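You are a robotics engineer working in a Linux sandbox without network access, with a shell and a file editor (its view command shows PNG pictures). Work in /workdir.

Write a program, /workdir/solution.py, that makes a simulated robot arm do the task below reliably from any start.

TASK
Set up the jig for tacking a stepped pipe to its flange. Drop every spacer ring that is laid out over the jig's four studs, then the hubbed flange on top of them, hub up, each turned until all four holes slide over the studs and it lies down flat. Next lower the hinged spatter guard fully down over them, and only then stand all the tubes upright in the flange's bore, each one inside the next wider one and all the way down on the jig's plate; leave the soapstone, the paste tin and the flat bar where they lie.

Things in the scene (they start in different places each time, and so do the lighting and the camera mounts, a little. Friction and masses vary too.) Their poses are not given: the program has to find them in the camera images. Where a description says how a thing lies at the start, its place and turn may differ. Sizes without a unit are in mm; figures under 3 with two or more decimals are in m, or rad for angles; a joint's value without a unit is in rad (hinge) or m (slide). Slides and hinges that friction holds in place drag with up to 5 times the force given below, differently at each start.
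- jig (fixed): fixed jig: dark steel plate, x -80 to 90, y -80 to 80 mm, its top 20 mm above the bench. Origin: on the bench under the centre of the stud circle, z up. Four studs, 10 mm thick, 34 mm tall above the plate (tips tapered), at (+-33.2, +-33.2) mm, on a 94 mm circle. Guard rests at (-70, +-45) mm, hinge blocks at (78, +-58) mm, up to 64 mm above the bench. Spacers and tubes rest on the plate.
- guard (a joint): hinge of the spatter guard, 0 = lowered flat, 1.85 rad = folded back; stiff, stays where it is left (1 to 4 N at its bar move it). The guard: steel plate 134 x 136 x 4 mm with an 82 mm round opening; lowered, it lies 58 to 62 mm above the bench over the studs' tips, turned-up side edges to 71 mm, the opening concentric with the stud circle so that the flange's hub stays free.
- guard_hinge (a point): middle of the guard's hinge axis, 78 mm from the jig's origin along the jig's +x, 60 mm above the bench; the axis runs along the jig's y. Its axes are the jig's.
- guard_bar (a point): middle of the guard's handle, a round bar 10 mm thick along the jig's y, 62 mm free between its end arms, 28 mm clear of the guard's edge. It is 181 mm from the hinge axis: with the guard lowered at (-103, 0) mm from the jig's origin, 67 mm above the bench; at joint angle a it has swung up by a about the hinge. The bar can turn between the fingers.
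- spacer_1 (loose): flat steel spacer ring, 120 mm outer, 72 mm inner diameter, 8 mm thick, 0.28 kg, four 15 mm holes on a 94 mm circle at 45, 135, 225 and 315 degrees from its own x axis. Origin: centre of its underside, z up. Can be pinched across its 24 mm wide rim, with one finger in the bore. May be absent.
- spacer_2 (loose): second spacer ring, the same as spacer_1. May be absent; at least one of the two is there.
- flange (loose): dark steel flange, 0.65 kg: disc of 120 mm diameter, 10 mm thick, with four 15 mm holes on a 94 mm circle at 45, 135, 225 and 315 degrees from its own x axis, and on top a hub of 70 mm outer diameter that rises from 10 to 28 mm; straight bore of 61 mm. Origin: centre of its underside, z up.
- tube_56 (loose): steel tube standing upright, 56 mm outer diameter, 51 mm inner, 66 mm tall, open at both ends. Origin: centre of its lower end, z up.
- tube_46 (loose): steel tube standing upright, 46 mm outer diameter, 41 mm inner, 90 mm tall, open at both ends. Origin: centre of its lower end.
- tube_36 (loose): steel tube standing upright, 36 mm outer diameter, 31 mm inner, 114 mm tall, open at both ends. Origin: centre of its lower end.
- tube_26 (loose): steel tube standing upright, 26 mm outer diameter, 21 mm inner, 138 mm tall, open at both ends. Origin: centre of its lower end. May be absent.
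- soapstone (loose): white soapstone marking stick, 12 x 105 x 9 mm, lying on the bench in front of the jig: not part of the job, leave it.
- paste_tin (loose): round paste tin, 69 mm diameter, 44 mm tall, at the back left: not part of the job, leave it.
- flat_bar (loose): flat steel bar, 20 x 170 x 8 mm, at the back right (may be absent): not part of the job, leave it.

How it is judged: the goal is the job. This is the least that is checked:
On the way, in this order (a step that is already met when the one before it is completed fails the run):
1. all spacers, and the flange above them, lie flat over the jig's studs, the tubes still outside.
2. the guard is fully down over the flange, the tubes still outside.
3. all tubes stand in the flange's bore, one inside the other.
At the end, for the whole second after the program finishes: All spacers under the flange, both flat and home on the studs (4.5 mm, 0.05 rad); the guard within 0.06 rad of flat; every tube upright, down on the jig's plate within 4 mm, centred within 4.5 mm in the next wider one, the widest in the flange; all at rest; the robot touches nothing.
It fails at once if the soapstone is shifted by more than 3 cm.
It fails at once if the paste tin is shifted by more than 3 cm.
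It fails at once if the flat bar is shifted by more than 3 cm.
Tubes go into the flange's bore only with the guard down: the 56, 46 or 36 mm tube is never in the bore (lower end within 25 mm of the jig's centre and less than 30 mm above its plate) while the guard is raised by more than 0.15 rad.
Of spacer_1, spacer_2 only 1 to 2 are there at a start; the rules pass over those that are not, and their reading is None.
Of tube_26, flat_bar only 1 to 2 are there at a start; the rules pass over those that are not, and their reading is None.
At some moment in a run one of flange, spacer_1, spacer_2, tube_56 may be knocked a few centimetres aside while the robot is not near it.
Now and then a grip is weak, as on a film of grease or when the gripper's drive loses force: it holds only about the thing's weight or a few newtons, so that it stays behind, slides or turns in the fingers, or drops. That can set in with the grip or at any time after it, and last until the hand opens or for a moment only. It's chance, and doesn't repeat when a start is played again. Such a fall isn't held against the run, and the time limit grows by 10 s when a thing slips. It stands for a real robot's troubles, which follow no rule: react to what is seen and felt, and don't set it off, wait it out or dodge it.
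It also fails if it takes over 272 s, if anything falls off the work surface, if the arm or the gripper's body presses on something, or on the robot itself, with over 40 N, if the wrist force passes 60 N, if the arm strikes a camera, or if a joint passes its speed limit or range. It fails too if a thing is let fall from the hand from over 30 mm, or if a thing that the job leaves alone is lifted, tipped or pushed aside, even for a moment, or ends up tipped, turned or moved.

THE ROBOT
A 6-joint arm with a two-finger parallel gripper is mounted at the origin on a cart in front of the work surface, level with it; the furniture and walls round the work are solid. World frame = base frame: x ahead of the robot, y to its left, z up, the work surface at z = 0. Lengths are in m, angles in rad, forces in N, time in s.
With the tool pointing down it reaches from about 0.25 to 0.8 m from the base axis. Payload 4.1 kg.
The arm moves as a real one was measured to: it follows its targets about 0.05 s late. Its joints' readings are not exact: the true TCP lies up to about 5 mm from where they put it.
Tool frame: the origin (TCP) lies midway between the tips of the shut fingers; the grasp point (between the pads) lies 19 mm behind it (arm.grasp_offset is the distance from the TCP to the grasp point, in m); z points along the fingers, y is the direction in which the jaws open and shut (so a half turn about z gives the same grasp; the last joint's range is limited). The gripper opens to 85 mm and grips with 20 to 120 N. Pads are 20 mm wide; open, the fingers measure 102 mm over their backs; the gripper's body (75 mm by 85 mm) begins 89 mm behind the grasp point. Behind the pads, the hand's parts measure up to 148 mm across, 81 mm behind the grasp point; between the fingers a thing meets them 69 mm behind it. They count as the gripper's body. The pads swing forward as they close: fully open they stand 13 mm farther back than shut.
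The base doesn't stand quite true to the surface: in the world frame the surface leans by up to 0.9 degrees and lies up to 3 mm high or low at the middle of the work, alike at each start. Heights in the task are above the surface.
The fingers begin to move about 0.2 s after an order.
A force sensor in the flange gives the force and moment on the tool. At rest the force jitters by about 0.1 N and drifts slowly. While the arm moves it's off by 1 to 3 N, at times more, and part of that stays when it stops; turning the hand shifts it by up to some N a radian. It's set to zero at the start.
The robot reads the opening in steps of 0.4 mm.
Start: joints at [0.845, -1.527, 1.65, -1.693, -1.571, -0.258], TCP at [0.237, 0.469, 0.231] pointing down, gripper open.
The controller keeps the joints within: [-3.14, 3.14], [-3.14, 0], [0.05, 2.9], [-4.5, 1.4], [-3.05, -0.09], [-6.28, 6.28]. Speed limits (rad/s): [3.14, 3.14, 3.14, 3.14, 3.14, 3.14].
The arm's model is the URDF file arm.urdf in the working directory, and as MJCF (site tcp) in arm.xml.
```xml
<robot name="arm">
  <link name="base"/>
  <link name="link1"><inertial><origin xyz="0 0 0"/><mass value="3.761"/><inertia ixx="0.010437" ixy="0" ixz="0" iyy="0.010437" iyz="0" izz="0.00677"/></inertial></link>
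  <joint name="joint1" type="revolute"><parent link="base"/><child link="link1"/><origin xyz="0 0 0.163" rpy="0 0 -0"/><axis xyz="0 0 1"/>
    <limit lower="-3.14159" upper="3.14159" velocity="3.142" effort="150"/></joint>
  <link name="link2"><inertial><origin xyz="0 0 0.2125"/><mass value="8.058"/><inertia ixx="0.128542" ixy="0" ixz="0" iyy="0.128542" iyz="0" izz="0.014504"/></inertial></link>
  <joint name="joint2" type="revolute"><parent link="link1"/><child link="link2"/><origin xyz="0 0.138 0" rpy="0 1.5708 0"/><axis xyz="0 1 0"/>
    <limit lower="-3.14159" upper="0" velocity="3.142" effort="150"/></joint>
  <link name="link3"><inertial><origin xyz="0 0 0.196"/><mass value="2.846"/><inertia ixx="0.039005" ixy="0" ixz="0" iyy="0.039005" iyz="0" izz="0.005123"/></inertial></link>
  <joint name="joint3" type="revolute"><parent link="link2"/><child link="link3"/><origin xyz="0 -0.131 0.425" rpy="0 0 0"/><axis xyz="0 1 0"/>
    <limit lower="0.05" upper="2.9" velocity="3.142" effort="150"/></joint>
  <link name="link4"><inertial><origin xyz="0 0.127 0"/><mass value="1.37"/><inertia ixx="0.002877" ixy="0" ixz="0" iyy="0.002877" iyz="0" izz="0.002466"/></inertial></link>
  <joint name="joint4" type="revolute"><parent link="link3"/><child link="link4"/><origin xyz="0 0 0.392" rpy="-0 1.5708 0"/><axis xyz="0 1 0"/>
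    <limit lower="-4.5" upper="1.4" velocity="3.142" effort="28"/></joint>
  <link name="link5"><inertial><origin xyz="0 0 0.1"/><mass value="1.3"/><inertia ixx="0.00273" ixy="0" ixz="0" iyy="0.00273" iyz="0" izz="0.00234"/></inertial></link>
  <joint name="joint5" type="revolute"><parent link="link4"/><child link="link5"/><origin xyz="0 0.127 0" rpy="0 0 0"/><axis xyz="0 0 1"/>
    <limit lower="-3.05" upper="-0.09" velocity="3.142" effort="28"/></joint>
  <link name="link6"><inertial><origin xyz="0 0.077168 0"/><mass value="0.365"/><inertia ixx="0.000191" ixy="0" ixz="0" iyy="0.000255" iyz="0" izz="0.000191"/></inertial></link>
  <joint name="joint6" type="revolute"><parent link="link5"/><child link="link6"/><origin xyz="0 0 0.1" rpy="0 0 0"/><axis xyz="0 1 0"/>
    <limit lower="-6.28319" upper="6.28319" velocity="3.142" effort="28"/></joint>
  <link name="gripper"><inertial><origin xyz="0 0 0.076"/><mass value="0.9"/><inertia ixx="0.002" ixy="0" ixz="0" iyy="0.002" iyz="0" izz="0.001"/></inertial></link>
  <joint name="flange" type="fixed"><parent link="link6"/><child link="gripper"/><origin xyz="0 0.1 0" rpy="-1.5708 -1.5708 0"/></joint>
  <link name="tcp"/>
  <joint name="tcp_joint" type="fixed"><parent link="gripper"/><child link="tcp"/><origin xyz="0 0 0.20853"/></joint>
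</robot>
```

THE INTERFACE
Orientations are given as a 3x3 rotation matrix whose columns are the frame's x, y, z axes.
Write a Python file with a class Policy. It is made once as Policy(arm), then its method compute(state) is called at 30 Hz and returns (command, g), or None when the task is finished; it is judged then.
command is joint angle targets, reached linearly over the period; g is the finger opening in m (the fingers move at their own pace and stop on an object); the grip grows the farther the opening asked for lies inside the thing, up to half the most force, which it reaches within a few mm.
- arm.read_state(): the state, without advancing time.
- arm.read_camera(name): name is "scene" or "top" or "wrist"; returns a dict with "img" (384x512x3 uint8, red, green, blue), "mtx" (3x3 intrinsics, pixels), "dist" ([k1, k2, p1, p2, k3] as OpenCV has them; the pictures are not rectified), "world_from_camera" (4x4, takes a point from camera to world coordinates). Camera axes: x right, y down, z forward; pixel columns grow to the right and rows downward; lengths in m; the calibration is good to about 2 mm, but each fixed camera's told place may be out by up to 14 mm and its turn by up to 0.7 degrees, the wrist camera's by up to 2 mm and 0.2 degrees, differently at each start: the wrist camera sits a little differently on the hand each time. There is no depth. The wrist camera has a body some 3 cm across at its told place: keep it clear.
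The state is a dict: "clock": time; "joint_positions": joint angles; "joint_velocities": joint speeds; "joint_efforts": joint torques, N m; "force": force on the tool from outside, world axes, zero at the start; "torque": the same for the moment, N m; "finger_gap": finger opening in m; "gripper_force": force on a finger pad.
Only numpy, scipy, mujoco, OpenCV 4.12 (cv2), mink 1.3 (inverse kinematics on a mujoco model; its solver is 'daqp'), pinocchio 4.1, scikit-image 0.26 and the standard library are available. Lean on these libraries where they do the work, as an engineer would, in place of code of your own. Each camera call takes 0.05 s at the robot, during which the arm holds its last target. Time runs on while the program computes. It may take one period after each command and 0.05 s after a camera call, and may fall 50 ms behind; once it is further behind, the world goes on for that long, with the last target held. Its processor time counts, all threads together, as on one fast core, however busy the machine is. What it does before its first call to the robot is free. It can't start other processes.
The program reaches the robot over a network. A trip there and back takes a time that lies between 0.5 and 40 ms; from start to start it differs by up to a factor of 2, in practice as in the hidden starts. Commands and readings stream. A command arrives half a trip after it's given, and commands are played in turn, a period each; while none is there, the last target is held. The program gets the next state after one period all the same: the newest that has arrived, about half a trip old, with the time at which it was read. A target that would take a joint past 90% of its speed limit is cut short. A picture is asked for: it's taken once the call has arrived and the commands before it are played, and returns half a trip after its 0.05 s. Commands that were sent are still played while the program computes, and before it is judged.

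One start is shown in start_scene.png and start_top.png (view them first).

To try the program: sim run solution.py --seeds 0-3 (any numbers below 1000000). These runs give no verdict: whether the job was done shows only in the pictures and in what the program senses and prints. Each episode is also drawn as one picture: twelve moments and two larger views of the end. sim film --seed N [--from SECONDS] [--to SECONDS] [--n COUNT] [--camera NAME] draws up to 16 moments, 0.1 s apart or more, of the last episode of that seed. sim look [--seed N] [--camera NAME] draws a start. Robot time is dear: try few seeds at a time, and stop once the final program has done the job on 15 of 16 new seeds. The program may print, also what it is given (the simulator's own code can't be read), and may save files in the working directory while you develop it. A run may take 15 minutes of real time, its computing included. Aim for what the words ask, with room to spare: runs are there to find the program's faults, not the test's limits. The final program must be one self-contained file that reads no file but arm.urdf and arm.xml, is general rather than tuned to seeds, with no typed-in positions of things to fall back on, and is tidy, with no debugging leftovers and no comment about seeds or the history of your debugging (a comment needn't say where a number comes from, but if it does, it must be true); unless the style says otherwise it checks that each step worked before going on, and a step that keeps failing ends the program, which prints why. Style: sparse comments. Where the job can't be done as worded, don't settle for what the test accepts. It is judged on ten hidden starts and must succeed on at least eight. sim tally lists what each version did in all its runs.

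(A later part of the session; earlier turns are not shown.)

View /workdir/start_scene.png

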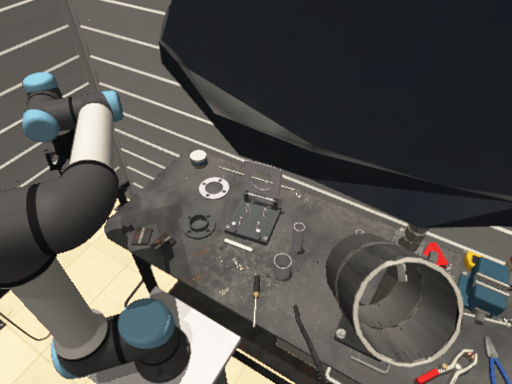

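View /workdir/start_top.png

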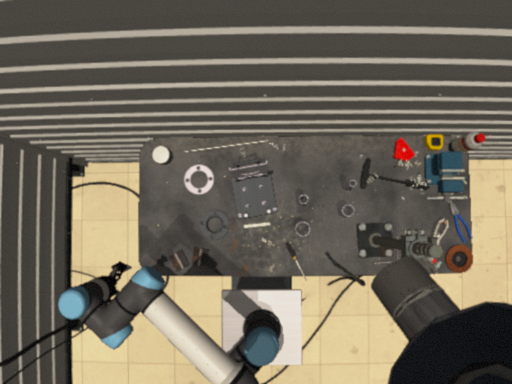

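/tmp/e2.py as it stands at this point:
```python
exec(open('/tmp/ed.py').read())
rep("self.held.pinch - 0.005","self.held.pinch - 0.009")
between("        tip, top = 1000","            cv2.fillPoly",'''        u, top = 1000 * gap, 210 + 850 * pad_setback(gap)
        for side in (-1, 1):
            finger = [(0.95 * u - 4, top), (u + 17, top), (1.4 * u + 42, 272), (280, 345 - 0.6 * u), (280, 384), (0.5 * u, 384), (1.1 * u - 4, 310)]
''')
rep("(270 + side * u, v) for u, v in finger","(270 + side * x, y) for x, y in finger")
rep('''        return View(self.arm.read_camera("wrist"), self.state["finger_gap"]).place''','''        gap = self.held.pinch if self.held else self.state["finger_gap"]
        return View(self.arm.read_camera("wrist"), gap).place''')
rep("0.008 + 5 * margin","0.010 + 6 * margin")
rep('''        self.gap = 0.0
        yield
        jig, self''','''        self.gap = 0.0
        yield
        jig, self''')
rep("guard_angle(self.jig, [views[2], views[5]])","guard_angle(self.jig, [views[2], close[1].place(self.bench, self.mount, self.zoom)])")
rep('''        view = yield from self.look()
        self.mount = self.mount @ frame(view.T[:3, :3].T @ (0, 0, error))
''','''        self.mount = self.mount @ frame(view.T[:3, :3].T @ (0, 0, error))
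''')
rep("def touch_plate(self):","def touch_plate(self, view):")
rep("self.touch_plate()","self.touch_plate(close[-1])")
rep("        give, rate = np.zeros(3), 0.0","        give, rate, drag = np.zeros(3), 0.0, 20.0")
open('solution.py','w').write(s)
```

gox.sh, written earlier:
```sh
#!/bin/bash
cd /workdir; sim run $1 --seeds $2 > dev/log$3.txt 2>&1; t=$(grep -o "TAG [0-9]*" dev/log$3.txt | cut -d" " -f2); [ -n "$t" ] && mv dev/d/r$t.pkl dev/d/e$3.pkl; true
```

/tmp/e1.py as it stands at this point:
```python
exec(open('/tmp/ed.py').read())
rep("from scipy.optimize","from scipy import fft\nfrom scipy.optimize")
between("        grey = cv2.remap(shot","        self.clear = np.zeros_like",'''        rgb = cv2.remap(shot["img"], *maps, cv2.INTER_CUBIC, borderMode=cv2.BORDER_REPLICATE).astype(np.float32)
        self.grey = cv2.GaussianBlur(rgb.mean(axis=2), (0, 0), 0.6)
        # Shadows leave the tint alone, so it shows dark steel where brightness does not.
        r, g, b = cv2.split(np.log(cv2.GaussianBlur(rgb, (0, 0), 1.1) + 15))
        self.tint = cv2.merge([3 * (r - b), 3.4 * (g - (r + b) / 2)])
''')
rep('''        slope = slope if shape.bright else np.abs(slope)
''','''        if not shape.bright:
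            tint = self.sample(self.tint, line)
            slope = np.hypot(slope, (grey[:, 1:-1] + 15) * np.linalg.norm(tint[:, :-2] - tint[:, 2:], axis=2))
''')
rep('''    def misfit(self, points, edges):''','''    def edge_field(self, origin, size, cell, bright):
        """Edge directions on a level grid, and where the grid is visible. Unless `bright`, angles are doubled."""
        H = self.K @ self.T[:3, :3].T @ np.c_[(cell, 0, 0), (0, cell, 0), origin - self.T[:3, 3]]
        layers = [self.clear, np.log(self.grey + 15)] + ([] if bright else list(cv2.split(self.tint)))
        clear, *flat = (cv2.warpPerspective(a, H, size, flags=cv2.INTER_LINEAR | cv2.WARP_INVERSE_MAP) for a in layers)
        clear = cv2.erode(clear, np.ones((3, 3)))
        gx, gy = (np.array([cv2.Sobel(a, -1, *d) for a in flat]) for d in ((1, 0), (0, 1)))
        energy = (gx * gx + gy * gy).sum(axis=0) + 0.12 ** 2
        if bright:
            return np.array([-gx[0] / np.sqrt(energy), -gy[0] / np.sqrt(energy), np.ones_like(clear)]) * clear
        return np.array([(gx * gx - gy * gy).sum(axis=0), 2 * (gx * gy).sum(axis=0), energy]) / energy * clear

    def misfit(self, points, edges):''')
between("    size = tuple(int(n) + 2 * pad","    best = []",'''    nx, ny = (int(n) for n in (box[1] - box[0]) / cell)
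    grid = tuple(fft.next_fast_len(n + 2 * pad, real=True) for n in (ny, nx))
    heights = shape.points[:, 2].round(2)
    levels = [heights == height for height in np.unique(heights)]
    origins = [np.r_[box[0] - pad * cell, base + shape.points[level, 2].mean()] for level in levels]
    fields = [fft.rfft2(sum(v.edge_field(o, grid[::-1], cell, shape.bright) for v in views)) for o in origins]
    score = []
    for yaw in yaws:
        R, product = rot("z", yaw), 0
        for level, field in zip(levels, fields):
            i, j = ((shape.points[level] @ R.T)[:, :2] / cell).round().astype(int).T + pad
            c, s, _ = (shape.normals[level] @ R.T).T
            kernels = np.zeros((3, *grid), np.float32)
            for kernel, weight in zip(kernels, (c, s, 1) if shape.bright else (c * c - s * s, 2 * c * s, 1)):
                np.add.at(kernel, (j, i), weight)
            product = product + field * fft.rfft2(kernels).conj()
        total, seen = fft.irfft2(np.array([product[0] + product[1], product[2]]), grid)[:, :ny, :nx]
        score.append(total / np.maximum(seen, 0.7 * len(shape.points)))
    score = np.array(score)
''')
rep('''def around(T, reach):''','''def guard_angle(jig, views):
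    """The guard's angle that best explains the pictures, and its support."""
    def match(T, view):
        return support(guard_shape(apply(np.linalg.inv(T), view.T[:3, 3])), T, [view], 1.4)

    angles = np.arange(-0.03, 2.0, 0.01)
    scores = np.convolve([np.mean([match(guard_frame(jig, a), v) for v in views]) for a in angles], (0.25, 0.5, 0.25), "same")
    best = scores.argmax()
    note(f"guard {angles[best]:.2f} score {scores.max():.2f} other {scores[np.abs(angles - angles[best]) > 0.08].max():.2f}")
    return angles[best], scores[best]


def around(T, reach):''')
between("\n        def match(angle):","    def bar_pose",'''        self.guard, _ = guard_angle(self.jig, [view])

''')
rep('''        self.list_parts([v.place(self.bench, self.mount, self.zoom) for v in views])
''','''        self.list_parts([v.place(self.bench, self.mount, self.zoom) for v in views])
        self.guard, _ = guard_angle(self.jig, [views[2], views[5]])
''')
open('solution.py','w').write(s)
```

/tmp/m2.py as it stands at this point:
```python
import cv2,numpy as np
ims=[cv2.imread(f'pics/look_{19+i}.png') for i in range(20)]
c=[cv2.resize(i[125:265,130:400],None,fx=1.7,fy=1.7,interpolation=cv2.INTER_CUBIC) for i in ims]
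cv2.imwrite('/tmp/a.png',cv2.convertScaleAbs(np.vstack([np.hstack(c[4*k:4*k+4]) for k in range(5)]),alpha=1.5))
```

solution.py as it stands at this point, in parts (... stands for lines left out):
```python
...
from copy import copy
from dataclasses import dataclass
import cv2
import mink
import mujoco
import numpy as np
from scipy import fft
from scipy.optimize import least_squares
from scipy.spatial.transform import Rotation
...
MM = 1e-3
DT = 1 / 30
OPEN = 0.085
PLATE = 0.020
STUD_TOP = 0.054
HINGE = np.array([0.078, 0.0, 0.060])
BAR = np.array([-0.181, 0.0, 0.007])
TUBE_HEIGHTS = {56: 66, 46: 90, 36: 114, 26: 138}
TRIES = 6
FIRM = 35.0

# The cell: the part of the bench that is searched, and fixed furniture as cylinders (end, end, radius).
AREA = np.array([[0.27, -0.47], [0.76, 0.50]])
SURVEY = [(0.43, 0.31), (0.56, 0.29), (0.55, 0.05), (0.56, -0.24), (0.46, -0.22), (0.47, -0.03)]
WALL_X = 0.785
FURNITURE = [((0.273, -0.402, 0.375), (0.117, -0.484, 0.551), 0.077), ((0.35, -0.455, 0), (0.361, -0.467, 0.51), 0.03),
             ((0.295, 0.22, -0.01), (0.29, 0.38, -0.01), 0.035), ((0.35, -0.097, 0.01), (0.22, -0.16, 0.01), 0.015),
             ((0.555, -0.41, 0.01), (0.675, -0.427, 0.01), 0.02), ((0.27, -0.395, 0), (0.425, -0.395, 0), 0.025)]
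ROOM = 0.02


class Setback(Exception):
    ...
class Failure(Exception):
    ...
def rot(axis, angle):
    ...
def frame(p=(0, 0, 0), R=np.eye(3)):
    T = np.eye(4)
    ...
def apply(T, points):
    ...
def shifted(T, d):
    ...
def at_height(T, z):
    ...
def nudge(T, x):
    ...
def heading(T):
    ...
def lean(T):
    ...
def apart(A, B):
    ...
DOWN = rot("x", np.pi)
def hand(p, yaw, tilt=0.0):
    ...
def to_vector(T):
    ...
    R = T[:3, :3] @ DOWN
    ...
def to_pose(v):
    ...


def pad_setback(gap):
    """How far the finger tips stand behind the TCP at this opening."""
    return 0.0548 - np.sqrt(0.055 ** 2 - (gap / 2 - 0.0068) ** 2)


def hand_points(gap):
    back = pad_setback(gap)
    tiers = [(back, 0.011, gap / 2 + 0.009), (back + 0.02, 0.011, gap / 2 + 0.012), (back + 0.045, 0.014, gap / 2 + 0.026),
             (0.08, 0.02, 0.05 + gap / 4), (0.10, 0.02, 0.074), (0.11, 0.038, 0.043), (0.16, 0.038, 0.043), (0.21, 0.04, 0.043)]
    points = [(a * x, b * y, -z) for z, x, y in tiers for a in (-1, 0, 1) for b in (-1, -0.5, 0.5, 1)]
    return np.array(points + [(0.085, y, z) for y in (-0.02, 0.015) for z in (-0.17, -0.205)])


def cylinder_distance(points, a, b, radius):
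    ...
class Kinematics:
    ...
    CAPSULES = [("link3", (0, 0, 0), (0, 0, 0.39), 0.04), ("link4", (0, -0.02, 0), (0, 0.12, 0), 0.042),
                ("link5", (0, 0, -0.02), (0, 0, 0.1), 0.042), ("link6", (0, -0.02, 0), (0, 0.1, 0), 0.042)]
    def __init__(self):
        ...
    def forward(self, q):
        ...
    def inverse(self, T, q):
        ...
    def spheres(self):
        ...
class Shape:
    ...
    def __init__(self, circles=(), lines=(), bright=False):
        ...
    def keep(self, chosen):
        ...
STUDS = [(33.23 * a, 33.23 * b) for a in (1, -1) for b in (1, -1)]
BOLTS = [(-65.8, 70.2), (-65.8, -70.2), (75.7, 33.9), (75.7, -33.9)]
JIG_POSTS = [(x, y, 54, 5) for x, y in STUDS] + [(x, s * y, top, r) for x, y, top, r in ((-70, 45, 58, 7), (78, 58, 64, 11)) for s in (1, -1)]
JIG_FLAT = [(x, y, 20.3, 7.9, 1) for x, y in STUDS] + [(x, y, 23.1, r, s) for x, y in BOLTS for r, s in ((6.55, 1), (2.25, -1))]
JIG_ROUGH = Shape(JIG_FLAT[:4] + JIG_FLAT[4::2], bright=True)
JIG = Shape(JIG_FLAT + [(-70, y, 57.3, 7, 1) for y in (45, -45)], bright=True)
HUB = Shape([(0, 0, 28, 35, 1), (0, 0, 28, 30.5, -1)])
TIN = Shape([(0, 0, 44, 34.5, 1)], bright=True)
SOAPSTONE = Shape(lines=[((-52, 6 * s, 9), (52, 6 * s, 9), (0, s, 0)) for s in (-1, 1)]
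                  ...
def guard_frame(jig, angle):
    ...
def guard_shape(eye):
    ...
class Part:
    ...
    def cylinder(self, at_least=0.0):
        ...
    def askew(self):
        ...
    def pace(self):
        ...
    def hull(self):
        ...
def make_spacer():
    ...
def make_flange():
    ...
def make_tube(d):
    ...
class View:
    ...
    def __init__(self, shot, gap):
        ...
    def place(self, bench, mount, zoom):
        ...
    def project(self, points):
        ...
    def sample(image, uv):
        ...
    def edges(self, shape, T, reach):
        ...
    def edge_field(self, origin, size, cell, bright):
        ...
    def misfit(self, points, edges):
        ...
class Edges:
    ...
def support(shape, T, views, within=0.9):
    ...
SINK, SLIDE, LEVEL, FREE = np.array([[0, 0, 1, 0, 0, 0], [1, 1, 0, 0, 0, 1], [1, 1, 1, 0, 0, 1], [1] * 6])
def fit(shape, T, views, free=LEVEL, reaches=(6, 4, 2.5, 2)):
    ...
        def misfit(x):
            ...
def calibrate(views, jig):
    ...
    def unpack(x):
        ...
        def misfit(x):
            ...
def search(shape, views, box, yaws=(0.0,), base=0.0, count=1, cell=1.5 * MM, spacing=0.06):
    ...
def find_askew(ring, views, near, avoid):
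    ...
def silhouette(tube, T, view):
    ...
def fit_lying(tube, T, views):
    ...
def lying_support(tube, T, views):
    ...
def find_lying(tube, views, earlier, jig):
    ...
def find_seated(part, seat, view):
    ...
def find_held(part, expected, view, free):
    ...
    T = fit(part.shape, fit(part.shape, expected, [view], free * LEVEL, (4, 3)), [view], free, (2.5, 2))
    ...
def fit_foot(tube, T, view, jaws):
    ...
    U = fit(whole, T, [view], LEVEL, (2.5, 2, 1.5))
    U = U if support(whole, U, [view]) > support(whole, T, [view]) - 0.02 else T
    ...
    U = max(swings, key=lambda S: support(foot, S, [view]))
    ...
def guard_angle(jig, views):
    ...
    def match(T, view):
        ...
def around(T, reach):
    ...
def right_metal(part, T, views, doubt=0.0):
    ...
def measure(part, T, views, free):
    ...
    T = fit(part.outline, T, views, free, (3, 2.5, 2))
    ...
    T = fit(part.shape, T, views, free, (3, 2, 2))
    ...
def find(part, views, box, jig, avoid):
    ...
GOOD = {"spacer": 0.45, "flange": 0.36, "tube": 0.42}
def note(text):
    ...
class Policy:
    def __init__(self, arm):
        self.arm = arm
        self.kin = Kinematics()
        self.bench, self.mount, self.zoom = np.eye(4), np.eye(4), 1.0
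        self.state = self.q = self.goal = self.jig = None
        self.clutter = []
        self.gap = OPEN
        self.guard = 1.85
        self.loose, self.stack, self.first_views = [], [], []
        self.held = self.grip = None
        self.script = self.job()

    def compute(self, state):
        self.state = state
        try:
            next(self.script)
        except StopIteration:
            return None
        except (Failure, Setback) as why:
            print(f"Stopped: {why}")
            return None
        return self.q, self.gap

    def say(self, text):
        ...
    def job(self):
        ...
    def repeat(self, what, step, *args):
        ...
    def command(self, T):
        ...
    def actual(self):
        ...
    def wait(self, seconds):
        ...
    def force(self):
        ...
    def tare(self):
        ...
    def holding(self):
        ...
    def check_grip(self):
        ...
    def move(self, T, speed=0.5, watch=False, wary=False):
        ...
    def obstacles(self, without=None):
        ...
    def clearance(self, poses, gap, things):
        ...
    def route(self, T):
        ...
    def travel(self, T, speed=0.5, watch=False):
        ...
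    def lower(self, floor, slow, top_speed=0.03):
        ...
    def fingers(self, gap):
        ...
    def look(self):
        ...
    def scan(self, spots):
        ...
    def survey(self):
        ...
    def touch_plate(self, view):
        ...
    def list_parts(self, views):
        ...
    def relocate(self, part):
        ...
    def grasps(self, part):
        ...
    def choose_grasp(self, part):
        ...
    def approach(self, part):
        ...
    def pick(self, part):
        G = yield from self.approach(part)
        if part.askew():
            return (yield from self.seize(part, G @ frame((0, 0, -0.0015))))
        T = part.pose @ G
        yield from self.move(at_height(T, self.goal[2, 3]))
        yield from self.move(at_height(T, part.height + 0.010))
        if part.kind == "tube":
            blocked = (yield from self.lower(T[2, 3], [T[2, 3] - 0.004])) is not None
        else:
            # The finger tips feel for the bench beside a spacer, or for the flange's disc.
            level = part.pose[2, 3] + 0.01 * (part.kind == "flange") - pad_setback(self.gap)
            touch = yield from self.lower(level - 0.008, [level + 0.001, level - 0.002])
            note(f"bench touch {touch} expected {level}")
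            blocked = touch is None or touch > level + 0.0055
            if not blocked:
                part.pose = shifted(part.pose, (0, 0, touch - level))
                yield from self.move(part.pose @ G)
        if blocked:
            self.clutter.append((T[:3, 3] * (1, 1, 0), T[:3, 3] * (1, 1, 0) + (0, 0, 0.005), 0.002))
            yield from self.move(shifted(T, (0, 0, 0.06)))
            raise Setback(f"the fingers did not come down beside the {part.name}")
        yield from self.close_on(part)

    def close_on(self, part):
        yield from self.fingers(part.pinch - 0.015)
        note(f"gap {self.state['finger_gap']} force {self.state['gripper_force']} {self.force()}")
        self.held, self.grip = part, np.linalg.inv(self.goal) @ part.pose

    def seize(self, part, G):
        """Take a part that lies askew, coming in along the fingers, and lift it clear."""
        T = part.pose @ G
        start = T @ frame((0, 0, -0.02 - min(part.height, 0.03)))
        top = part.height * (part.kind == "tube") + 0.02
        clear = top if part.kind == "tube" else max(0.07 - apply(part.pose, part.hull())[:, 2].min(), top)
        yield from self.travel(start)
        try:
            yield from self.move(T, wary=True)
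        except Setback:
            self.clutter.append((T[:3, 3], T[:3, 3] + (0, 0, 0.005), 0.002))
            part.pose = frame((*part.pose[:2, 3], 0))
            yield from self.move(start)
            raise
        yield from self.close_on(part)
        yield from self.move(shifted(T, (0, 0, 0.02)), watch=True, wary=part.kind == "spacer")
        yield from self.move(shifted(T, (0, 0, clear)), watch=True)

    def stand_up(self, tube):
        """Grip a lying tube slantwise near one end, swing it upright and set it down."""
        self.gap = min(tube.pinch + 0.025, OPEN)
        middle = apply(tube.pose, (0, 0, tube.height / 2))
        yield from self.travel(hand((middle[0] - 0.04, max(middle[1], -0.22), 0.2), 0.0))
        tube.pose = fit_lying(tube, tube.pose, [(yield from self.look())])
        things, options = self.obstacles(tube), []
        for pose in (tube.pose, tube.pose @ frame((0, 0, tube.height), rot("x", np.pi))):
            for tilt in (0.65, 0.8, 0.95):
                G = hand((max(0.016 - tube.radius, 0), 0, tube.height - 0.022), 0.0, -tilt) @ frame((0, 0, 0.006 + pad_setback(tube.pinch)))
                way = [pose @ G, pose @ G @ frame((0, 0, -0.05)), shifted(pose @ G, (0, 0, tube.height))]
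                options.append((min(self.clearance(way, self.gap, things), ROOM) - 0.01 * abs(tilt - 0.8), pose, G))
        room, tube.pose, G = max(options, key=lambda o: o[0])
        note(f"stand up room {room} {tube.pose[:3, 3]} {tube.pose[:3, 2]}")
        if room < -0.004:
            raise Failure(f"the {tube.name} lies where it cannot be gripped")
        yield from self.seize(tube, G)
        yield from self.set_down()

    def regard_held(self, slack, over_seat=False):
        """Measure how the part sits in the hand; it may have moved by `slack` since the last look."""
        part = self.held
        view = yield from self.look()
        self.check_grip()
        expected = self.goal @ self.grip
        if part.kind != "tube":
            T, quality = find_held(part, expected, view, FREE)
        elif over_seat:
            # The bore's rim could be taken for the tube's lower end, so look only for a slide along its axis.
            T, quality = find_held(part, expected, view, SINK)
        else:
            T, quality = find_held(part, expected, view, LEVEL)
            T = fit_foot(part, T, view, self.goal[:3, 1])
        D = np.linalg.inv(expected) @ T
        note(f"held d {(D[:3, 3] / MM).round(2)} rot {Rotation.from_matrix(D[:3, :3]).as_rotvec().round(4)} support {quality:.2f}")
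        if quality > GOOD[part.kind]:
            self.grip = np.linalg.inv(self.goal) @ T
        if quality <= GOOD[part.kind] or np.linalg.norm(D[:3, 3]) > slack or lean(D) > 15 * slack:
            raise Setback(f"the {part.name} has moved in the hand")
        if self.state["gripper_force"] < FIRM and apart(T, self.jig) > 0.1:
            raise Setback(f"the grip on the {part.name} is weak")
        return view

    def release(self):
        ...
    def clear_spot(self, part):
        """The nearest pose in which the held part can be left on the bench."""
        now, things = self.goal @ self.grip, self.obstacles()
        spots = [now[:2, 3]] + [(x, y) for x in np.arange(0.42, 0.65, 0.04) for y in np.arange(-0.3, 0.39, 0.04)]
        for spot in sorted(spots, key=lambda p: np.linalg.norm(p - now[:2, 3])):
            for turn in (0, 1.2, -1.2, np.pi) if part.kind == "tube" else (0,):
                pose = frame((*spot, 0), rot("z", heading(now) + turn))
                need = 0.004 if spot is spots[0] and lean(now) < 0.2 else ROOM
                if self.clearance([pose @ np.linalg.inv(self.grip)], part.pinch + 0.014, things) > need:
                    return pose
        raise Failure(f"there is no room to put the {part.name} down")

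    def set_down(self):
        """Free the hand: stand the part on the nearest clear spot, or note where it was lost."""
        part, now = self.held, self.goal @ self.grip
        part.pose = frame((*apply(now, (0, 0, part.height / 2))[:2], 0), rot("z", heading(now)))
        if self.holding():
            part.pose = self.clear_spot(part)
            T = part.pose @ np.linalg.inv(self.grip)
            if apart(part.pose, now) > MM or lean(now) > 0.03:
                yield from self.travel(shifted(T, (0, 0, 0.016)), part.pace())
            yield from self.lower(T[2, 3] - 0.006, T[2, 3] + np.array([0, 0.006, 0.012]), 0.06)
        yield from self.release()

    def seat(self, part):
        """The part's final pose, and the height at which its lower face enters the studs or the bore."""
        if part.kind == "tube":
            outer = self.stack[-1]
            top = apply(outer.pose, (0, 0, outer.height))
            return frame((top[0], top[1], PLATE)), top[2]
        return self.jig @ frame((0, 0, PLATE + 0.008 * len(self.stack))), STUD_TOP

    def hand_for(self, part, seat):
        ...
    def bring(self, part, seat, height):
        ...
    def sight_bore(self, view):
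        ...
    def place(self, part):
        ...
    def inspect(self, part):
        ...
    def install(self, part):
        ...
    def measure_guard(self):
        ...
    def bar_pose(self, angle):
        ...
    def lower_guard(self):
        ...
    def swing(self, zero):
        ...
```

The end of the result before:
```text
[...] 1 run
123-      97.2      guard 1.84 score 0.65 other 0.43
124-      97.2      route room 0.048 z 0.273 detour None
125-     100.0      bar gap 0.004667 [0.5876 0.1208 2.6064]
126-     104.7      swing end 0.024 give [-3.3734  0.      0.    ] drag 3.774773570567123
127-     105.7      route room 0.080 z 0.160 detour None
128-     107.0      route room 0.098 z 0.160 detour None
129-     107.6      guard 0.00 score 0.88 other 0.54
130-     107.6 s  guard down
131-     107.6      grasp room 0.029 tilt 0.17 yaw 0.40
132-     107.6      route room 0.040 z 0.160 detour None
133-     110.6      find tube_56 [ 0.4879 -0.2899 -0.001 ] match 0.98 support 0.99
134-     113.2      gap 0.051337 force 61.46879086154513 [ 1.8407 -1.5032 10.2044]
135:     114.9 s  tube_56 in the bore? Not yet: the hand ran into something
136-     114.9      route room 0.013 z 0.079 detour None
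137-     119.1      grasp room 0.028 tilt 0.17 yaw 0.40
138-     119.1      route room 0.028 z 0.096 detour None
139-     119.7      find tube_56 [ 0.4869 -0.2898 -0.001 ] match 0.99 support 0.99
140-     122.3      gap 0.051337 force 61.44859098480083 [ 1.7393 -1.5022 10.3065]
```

```bash
cd /workdir; cp solution.py dev/v3.py; cat /tmp/ed.py; cat > /tmp/e1.py <<'EOF'
exec(open('/tmp/ed.py').read())
rep('''        self.state = state
        try:
''','''        self.state = state
        if self.held and self.holding():
            self.held.pose = self.goal @ self.grip
        try:
''') if False else None
rep('''        yield from self.close_on(part)
        yield from self.move(shifted(T, (0, 0, 0.02)), watch=True, wary=part.kind == "spacer")
        yield from self.move(shifted(T, (0, 0, clear)), watch=True)
''','''        yield from self.close_on(part)
        try:
            yield from self.move(shifted(T, (0, 0, 0.02)), watch=True, wary=part.kind == "spacer")
        except Setback:
            yield from self.move(T)
            yield from self.release()
            part.pose = frame((*part.pose[:2, 3], 0))
            raise
        yield from self.move(shifted(T, (0, 0, clear)), watch=True)
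''')
between('''    def stand_up(self, tube):''','''    def regard_held(''','''    def slant_grasp(self, tube, lying):
        """The roomiest grasp near either end of a lying tube: room, pose with that end as the top, grasp."""
        things, options = self.obstacles(tube), []
        for pose in (lying, lying @ frame((0, 0, tube.height), rot("x", np.pi))):
            for tilt in (0.65, 0.8, 0.95):
                G = side_grasp(tube, tube.height - 0.022, tilt)
                way = [pose @ G, pose @ G @ frame((0, 0, -0.05)), shifted(pose @ G, (0, 0, tube.height))]
                options.append((min(self.clearance(way, self.gap, things), ROOM) - 0.01 * abs(tilt - 0.8), pose, G))
        return max(options, key=lambda o: o[0])

    def lay_clear(self, tube):
        """Move a lying tube, gripped from above, to the nearest place with room for a slanted grasp."""
        G, things = side_grasp(tube, tube.height / 2, np.pi / 2), self.obstacles(tube)
        now = tube.pose @ G
        if self.clearance([now], self.gap, things) < 0:
            raise Failure(f"the {tube.name} lies where it cannot be gripped")
        for spot in sorted(SPARE, key=lambda p: np.linalg.norm(p - now[:2, 3])):
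            for yaw in (0.0, np.pi / 2):
                T = hand((*spot, now[2, 3]), yaw)
                pose = T @ np.linalg.inv(G)
                body = apply(pose, tube.hull())
                if min(cylinder_distance(body, *t).min() for t in things) > ROOM and self.slant_grasp(tube, pose)[0] > 0.005:
                    yield from self.seize(tube, G)
                    yield from self.travel(shifted(T, (0, 0, 0.016)), 0.2, watch=True)
                    yield from self.lower(T[2, 3] - 0.006, [T[2, 3]])
                    yield from self.release()
                    tube.pose = pose
                    return
        raise Failure(f"there is no room to stand the {tube.name} up")

    def stand_up(self, tube):
        """Grip a lying tube slantwise near one end, swing it upright and set it down."""
        for _ in range(2):
            self.gap = min(tube.pinch + 0.025, OPEN)
            middle = apply(tube.pose, (0, 0, tube.height / 2))
            yield from self.travel(hand((middle[0] - 0.04, max(middle[1], -0.22), 0.2), 0.0))
            room, tube.pose, G = self.slant_grasp(tube, fit_lying(tube, tube.pose, [(yield from self.look())]))
            note(f"stand up room {room} {tube.pose[:3, 3]} {tube.pose[:3, 2]}")
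            if room > -0.004:
                yield from self.seize(tube, G)
                return (yield from self.set_down())
            yield from self.lay_clear(tube)

''')
rep('''        spots = [now[:2, 3]] + [(x, y) for x in np.arange(0.42, 0.65, 0.04) for y in np.arange(-0.3, 0.39, 0.04)]
''','''        spots = [now[:2, 3]] + SPARE
''')
rep('''WALL_X = 0.785
''','''SPARE = [(x, y) for x in np.arange(0.42, 0.65, 0.04) for y in np.arange(-0.3, 0.39, 0.04)]
WALL_X = 0.785
''')
rep('''def hand_points(gap):''','''def side_grasp(tube, along, tilt):
    """A hand pose in the frame of a lying tube (x up), `tilt` away from the tube's axis."""
    return hand((max(0.016 - tube.radius, 0), 0, along), 0.0, -tilt) @ frame((0, 0, 0.006 + pad_setback(tube.pinch)))


def hand_points(gap):''')
between('''    def set_down(self):''','''    def seat(self, part):''','''    def set_down(self):
        """Free the hand: stand the part on the nearest clear spot, or note where it was lost."""
        part, now = self.held, self.goal @ self.grip
        if self.holding():
            spot = self.clear_spot(part)
            T = spot @ np.linalg.inv(self.grip)
            if apart(spot, now) > MM or lean(now) > 0.03:
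                yield from self.travel(shifted(T, (0, 0, 0.016)), part.pace())
            if self.holding():
                yield from self.lower(T[2, 3] - 0.006, T[2, 3] + np.array([0, 0.006, 0.012]), 0.06)
        middle = apply(self.last_held, (0, 0, part.height / 2))
        part.pose = frame((*middle[:2], 0), rot("z", heading(self.last_held)))
        yield from self.release()

''')
rep('''        self.state = state
        try:
''','''        self.state = state
        if self.held and self.holding():
            self.last_held = self.goal @ self.grip
        try:
''')
rep("self.held = self.grip = None","self.held = self.grip = self.last_held = None")
rep('''        self.held, self.grip = part, np.linalg.inv(self.goal) @ part.pose
''','''        self.held, self.grip, self.last_held = part, np.linalg.inv(self.goal) @ part.pose, part.pose
''')
open('solution.py','w').write(s)
EOF
python /tmp/e1.py; grep -n "def stand_up" -A3 solution.py; grep -n "def regard_held\|def seat" solution.py; head -c 0 dev/x2.py; grep -n "^BARSLIP" dev/x1.py dev/x2.py
```

```text
import re
s=open('solution.py').read()
def rep(a,b):
    global s
    assert s.count(a)==1,(s.count(a),a)
    s=s.replace(a,b)
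def between(a,b,new):
    global s
    i=s.index(a);j=s.index(b,i);s=s[:i]+new+s[j:]
1023:    def stand_up(self, tube):
1024-        """Grip a lying tube slantwise near one end, swing it upright and set it down."""
1025-        for _ in range(2):
1026-            self.gap = min(tube.pinch + 0.025, OPEN)
1036:    def regard_held(self, slack, over_seat=False):
1091:    def seat(self, part):
dev/x1.py:1242:BARSLIP=[0.9,0.35];PLAN={'spacer':(-0.02,0.03,0.5),'tube_26':(-1,1,.35)}
dev/x2.py:1242:BARSLIP=[];PLAN={'flange':(-0.015,0.025,0.2),'tube_36':(-1,1,.45),'tube_56':(1,1,.8)}
```

```bash
cd /workdir; cat > /tmp/e2.py <<'EOF'
exec(open('/tmp/ed.py').read())
rep('''        top = part.height * (part.kind == "tube") + 0.02
        clear = top if part.kind == "tube" else max(0.07 - apply(part.pose, part.hull())[:, 2].min(), top)
''','')
rep('''        yield from self.move(shifted(T, (0, 0, clear)), watch=True)
''','')
rep('coming in along the fingers, and lift it clear.','coming in along the fingers, and lift it a little.')
rep('''            return (yield from self.seize(part, G @ frame((0, 0, -0.0015))))
''','''            yield from self.seize(part, G @ frame((0, 0, -0.0015)))
            rise = max(0.05 - apply(part.pose, part.hull())[:, 2].min(), 0)
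            return (yield from self.move(shifted(self.goal, (0, 0, rise)), watch=True))
''')
rep('''                yield from self.seize(tube, G)
                return (yield''','''                yield from self.seize(tube, G)
                yield from self.move(shifted(self.goal, (0, 0, tube.height)), watch=True)
                return (yield''')
rep("(0, 0, 0.016)), 0.2, watch=True)","(0, 0, 0.02)), 0.2)")
open('solution.py','w').write(s)
EOF
python /tmp/e2.py
(cat solution.py dev/tail.py; echo "BARSLIP=[0.9,0.35];PLAN={'tube_36':(-1,1,.45)}"; cat dev/exp2.py) > dev/x2.py
(cat solution.py dev/tail.py; echo "BARSLIP=[];PLAN={'spacer':(-0.02,0.03,0.5),'tube_26':(-1,1,.35)}"; cat dev/exp2.py) > dev/x1.py
sh dev/gox.sh dev/x1.py 4 x1 & sh dev/gox.sh dev/x2.py 6 x2; wait
for x in x1 x2; do grep -E " s  |Stopped|stand up|swing|guard|Trace|Error|seed|line" dev/log$x.txt; echo; done
```

```text
seed 4: stopped at 139.58 s: the arm or the gripper's body pressed on something with over 40 N (arm forearm on pole_stand_c9) (139.58 s, 11.18 s of it while the program computed)
      15.8 s  found spacer, flange, tube_56, tube_46, tube_36, tube_26
      15.8      guard 1.73 score 0.48 other 0.37
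      29.3 s  spacer on the studs? Not yet: INJECTED
      63.4 s  spacer on the studs
      75.6 s  flange on the studs
      79.2      guard 1.74 score 0.67 other 0.41
      86.5      swing end 0.020 give [-3.5489 -0.4861  0.    ] drag 6.564067289520156
      89.5      guard -0.01 score 0.87 other 0.52
      89.5 s  guard down
     104.7 s  tube_56 in the bore
     120.1 s  tube_46 in the bore
     135.0 s  tube_36 in the bore
seed 4 drawn, picture: /workdir/pics/film_38_4.png

seed 6: ran (207.0 s, 13.97 s of it while the program computed)
      16.0 s  found spacer, spacer, flange, tube_56, tube_46, tube_36
      16.0      guard 1.83 score 0.45 other 0.35
      34.1 s  spacer on the studs
      46.3 s  spacer on the studs
      52.5 s  flange on the studs? Not yet: the flange has moved in the hand
      66.0 s  flange on the studs
      69.6      guard 1.84 score 0.65 other 0.43
      74.9      swing end 0.771 give [-2.5645  0.      0.    ] drag 4.837276522813486
      77.5      guard 0.80 score 0.65 other 0.44
      77.5 s  guard down? Not yet: the guard stands at 0.80 rad
      79.6      guard 0.80 score 0.65 other 0.44
      82.5      swing end 0.800 give [0. 0. 0.] drag 20.0
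      85.1      guard 0.80 score 0.66 other 0.45
      85.1 s  guard down? Not yet: the guard stands at 0.80 rad
      87.0      guard 0.80 score 0.65 other 0.44
      91.2      swing end 0.231 give [-0.6756  0.      0.    ] drag 5.816567338720489
      93.9      guard 0.25 score 0.89 other 0.48
      93.9 s  guard down? Not yet: the guard stands at 0.25 rad
      95.9      guard 0.25 score 0.89 other 0.50
      98.7      swing end 0.250 give [0. 0. 0.] drag 20.0
     101.4      guard 0.25 score 0.89 other 0.49
     101.4 s  guard down? Not yet: the guard stands at 0.25 rad
     103.2      guard 0.25 score 0.89 other 0.49
     108.3      swing end -0.008 give [-0.0166  0.      0.    ] drag 5.599840470987057
     111.3      guard 0.00 score 0.89 other 0.53
     111.3 s  guard down
     125.7 s  tube_56 in the bore
     138.8 s  tube_46 in the bore
     146.8 s  tube_36 in the bore? Not yet: INJECTED
     155.8      stand up room -0.018861013727384485 [ 0.5998 -0.2977  0.018 ] [ 0.5106  0.8598 -0.    ]
     175.0      stand up room 0.02 [ 0.6757 -0.2585  0.018 ] [-0.9999 -0.0107  0.    ]
     205.5 s  tube_36 in the bore
seed 6 drawn, picture: /workdir/pics/film_39_6.png
```

```bash
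cd /workdir; tail -14 dev/logx1.txt; sim film --seed 4 --from 135.5 --to 139.6 --n 12
```

```text
     128.6      foot [-0.09 -0.14 -0.3 ] support 0.68 from 0.61
     128.6      held d [-0.01  0.   -0.13] rot [0. 0. 0.] support 0.97
     128.6      seated tube_46 d [-0.08  0.08  0.  ] lean 0.000 support 0.85
     129.2      held d [-0.   -0.    0.04] rot [-0.  0. -0.] support 0.95
     133.3      touch -1.63 rim 90.0 at 0.0000 0.0000 drift [0. 0.]
     134.1      route room 0.044 z 0.174 detour None
     135.0      seated tube_36 d [-0.19 -0.09  0.  ] lean 0.000 support 0.88
     135.0 s  tube_36 in the bore
     135.0      grasp room 0.108 tilt 0.00 yaw 0.79
     135.0      route room 0.039 z 0.174 detour None
     136.4      find tube_26 [ 0.5994 -0.2085  0.001 ] match 0.99 support 0.99
     138.8      gap 0.021899 force 61.18349555879831 [-0.3222  1.189   4.5877]
seed 4 drawn, picture: /workdir/pics/film_38_4.png
1 run
picture: /workdir/pics/part_0_4.png
```

View /workdir/pics/part_0_4.png

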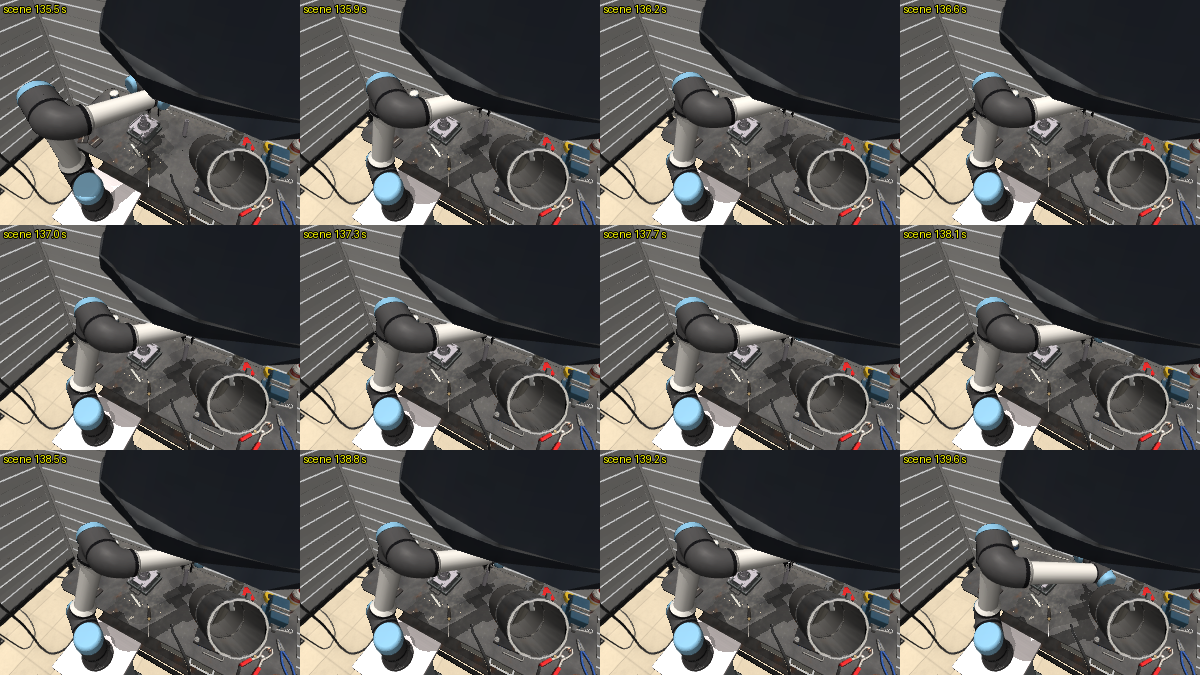

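```bash
cd /workdir; cat > /tmp/c.py <<'EOF'
import sys; sys.path.insert(0,'/workdir')
from solution import *
np.set_printoptions(precision=3,suppress=True)
p=Policy(None); p.q=np.array([0.845,-1.527,1.65,-1.693,-1.571,-0.258])
for y in (0.3,0.1,-0.1): p.q=p.kin.inverse(hand((0.5,y,0.2),0.5),p.q)
T=frame((0.5994,-0.2085,0.02)); H=hand((0.5994,-0.2085,0.02+0.138-0.019),0.79)
d=np.array([-1,1,0.])/2**.5
ax=H[:3,1]*np.sign(np.cross(H[:3,1],(0,0,1))@d); print(ax)
for a in (0,.1,.2,.25,.3,.35):
    U=frame(T[:3,3],Rotation.from_rotvec(ax*a).as_matrix())@np.linalg.inv(T)@H
    c=p.clearance([U],0.026,FURNITURE); C,r=p.kin.spheres()
    print(a,round(c,3),[round((cylinder_distance(C,*t)-r).min(),3) for t in FURNITURE[:2]],'elbow',C[0],'fore end',C[11],'w1',C[23],'w2',C[35])
EOF
python /tmp/c.py; sim film --seed 4 --from 139.2 --to 139.6 --n 4 --camera top
```

View /workdir/pics/film_38_4.png

```text
[-0.71   0.704 -0.   ]
0 0.108 [np.float64(0.108), np.float64(0.127)] elbow [ 0.128 -0.07   0.562] fore end [ 0.446 -0.264  0.448] w1 [ 0.51  -0.162  0.448] w2 [ 0.599 -0.209  0.448]
0.1 0.093 [np.float64(0.145), np.float64(0.161)] elbow [ 0.148 -0.069  0.555] fore end [ 0.48  -0.243  0.449] w1 [ 0.538 -0.138  0.448] w2 [ 0.629 -0.178  0.445]
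0.2 0.071 [np.float64(0.171), np.float64(0.197)] elbow [ 0.17  -0.069  0.546] fore end [ 0.514 -0.223  0.447] w1 [ 0.565 -0.114  0.446] w2 [ 0.659 -0.148  0.439]
0.25 0.061 [np.float64(0.182), np.float64(0.215)] elbow [ 0.182 -0.068  0.541] fore end [ 0.532 -0.212  0.444] w1 [ 0.579 -0.102  0.444] w2 [ 0.674 -0.133  0.434]
0.3 0.05 [np.float64(0.193), np.float64(0.234)] elbow [ 0.195 -0.067  0.535] fore end [ 0.549 -0.201  0.441] w1 [ 0.593 -0.09   0.441] w2 [ 0.688 -0.119  0.428]
0.35 0.036 [np.float64(0.202), np.float64(0.253)] elbow [ 0.208 -0.065  0.528] fore end [ 0.565 -0.191  0.438] w1 [ 0.607 -0.078  0.437] w2 [ 0.703 -0.104  0.422]
picture: /workdir/pics/part_1_4.png
```

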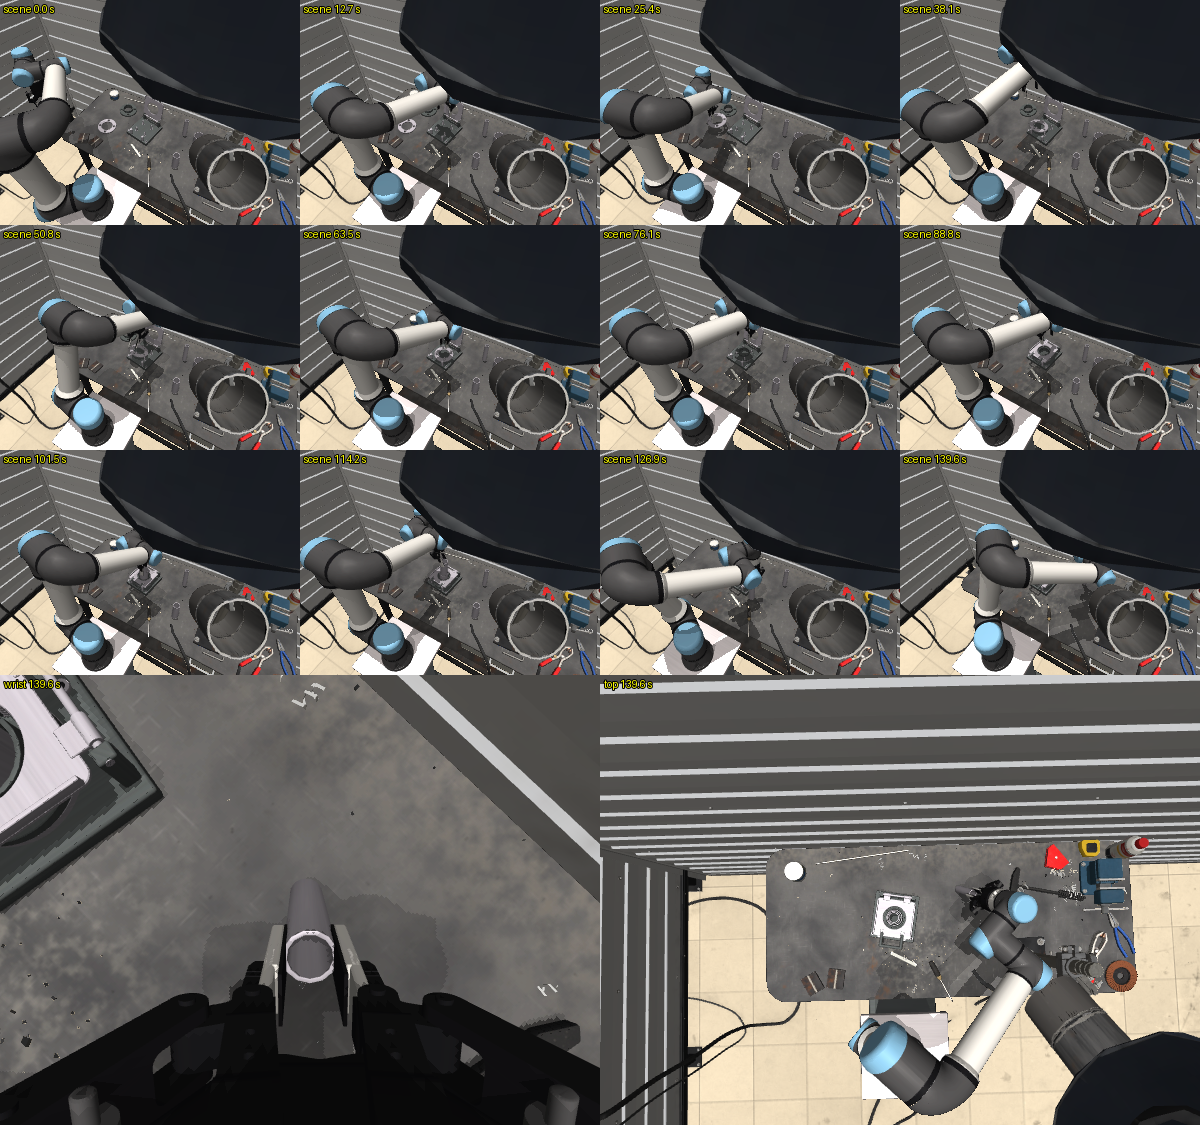

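```bash
cd /workdir; sed -i 's/ax\*a/-ax*a/' /tmp/c.py; python /tmp/c.py; cat dev/lib.py | head -40; python - <<'EOF'
import cv2
a=cv2.imread('/workdir/pics/film_38_4.png')[850:1080,930:1170]
b=cv2.imread('/workdir/start_top.png'); print(b.shape)
cv2.imwrite('/tmp/a.png',cv2.resize(a,None,fx=4,fy=4,interpolation=cv2.INTER_CUBIC))
EOF
```

View /tmp/a.png

```text
[-0.71   0.704 -0.   ]
0 0.108 [np.float64(0.108), np.float64(0.127)] elbow [ 0.128 -0.07   0.562] fore end [ 0.446 -0.264  0.448] w1 [ 0.51  -0.162  0.448] w2 [ 0.599 -0.209  0.448]
0.1 0.068 [np.float64(0.068), np.float64(0.098)] elbow [ 0.111 -0.07   0.567] fore end [ 0.413 -0.284  0.444] w1 [ 0.484 -0.187  0.444] w2 [ 0.569 -0.239  0.445]
0.2 0.03 [np.float64(0.03), np.float64(0.074)] elbow [ 0.097 -0.07   0.571] fore end [ 0.38  -0.303  0.438] w1 [ 0.458 -0.211  0.437] w2 [ 0.54  -0.269  0.439]
0.25 0.011 [np.float64(0.011), np.float64(0.065)] elbow [ 0.091 -0.071  0.572] fore end [ 0.365 -0.312  0.433] w1 [ 0.445 -0.223  0.433] w2 [ 0.525 -0.284  0.434]
0.3 -0.007 [np.float64(-0.007), np.float64(0.059)] elbow [ 0.086 -0.072  0.573] fore end [ 0.349 -0.321  0.428] w1 [ 0.433 -0.235  0.428] w2 [ 0.51  -0.298  0.428]
0.35 -0.023 [np.float64(-0.023), np.float64(0.054)] elbow [ 0.082 -0.073  0.574] fore end [ 0.334 -0.329  0.423] w1 [ 0.421 -0.246  0.422] w2 [ 0.496 -0.313  0.422]
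import sys;sys.path.insert(0,'/workdir')
import solution as S
from solution import *
import pickle
np.set_printoptions(precision=3,suppress=True,linewidth=170)
PARTS={p.name:p for p in [make_spacer(),make_flange()]+[make_tube(d) for d in TUBE_HEIGHTS]}
def load(seed,t):
    sh=pickle.load(open(f'/workdir/dev/d/e{seed}.pkl','rb'))[0];s=min((x for x in sh if x['name']=='wrist'),key=lambda s:abs(s['t']-t))
    return s,View(s,PARTS[s['held']].pinch if s['held'] else s['gap']).place(s['bench'],s['mount'],s['zoom'])
def draw(v,sets,c,half=90,k=4):
    im=cv2.cvtColor(cv2.resize(v.grey.clip(0,255).astype(np.uint8),None,fx=k,fy=k,interpolation=cv2.INTER_CUBIC),cv2.COLOR_GRAY2BGR)
    for P in sets:
        for u in v.project(P):cv2.circle(im,(int(k*(u[0]+.5)),int(k*(u[1]+.5))),1,(0,0,255),-1)
    im=cv2.copyMakeBorder(im,*[half*k]*4,0)
    return im[int(c[1])*k:(int(c[1])+2*half)*k,int(c[0])*k:(int(c[0])+2*half)*k]
(384, 512, 3)
```

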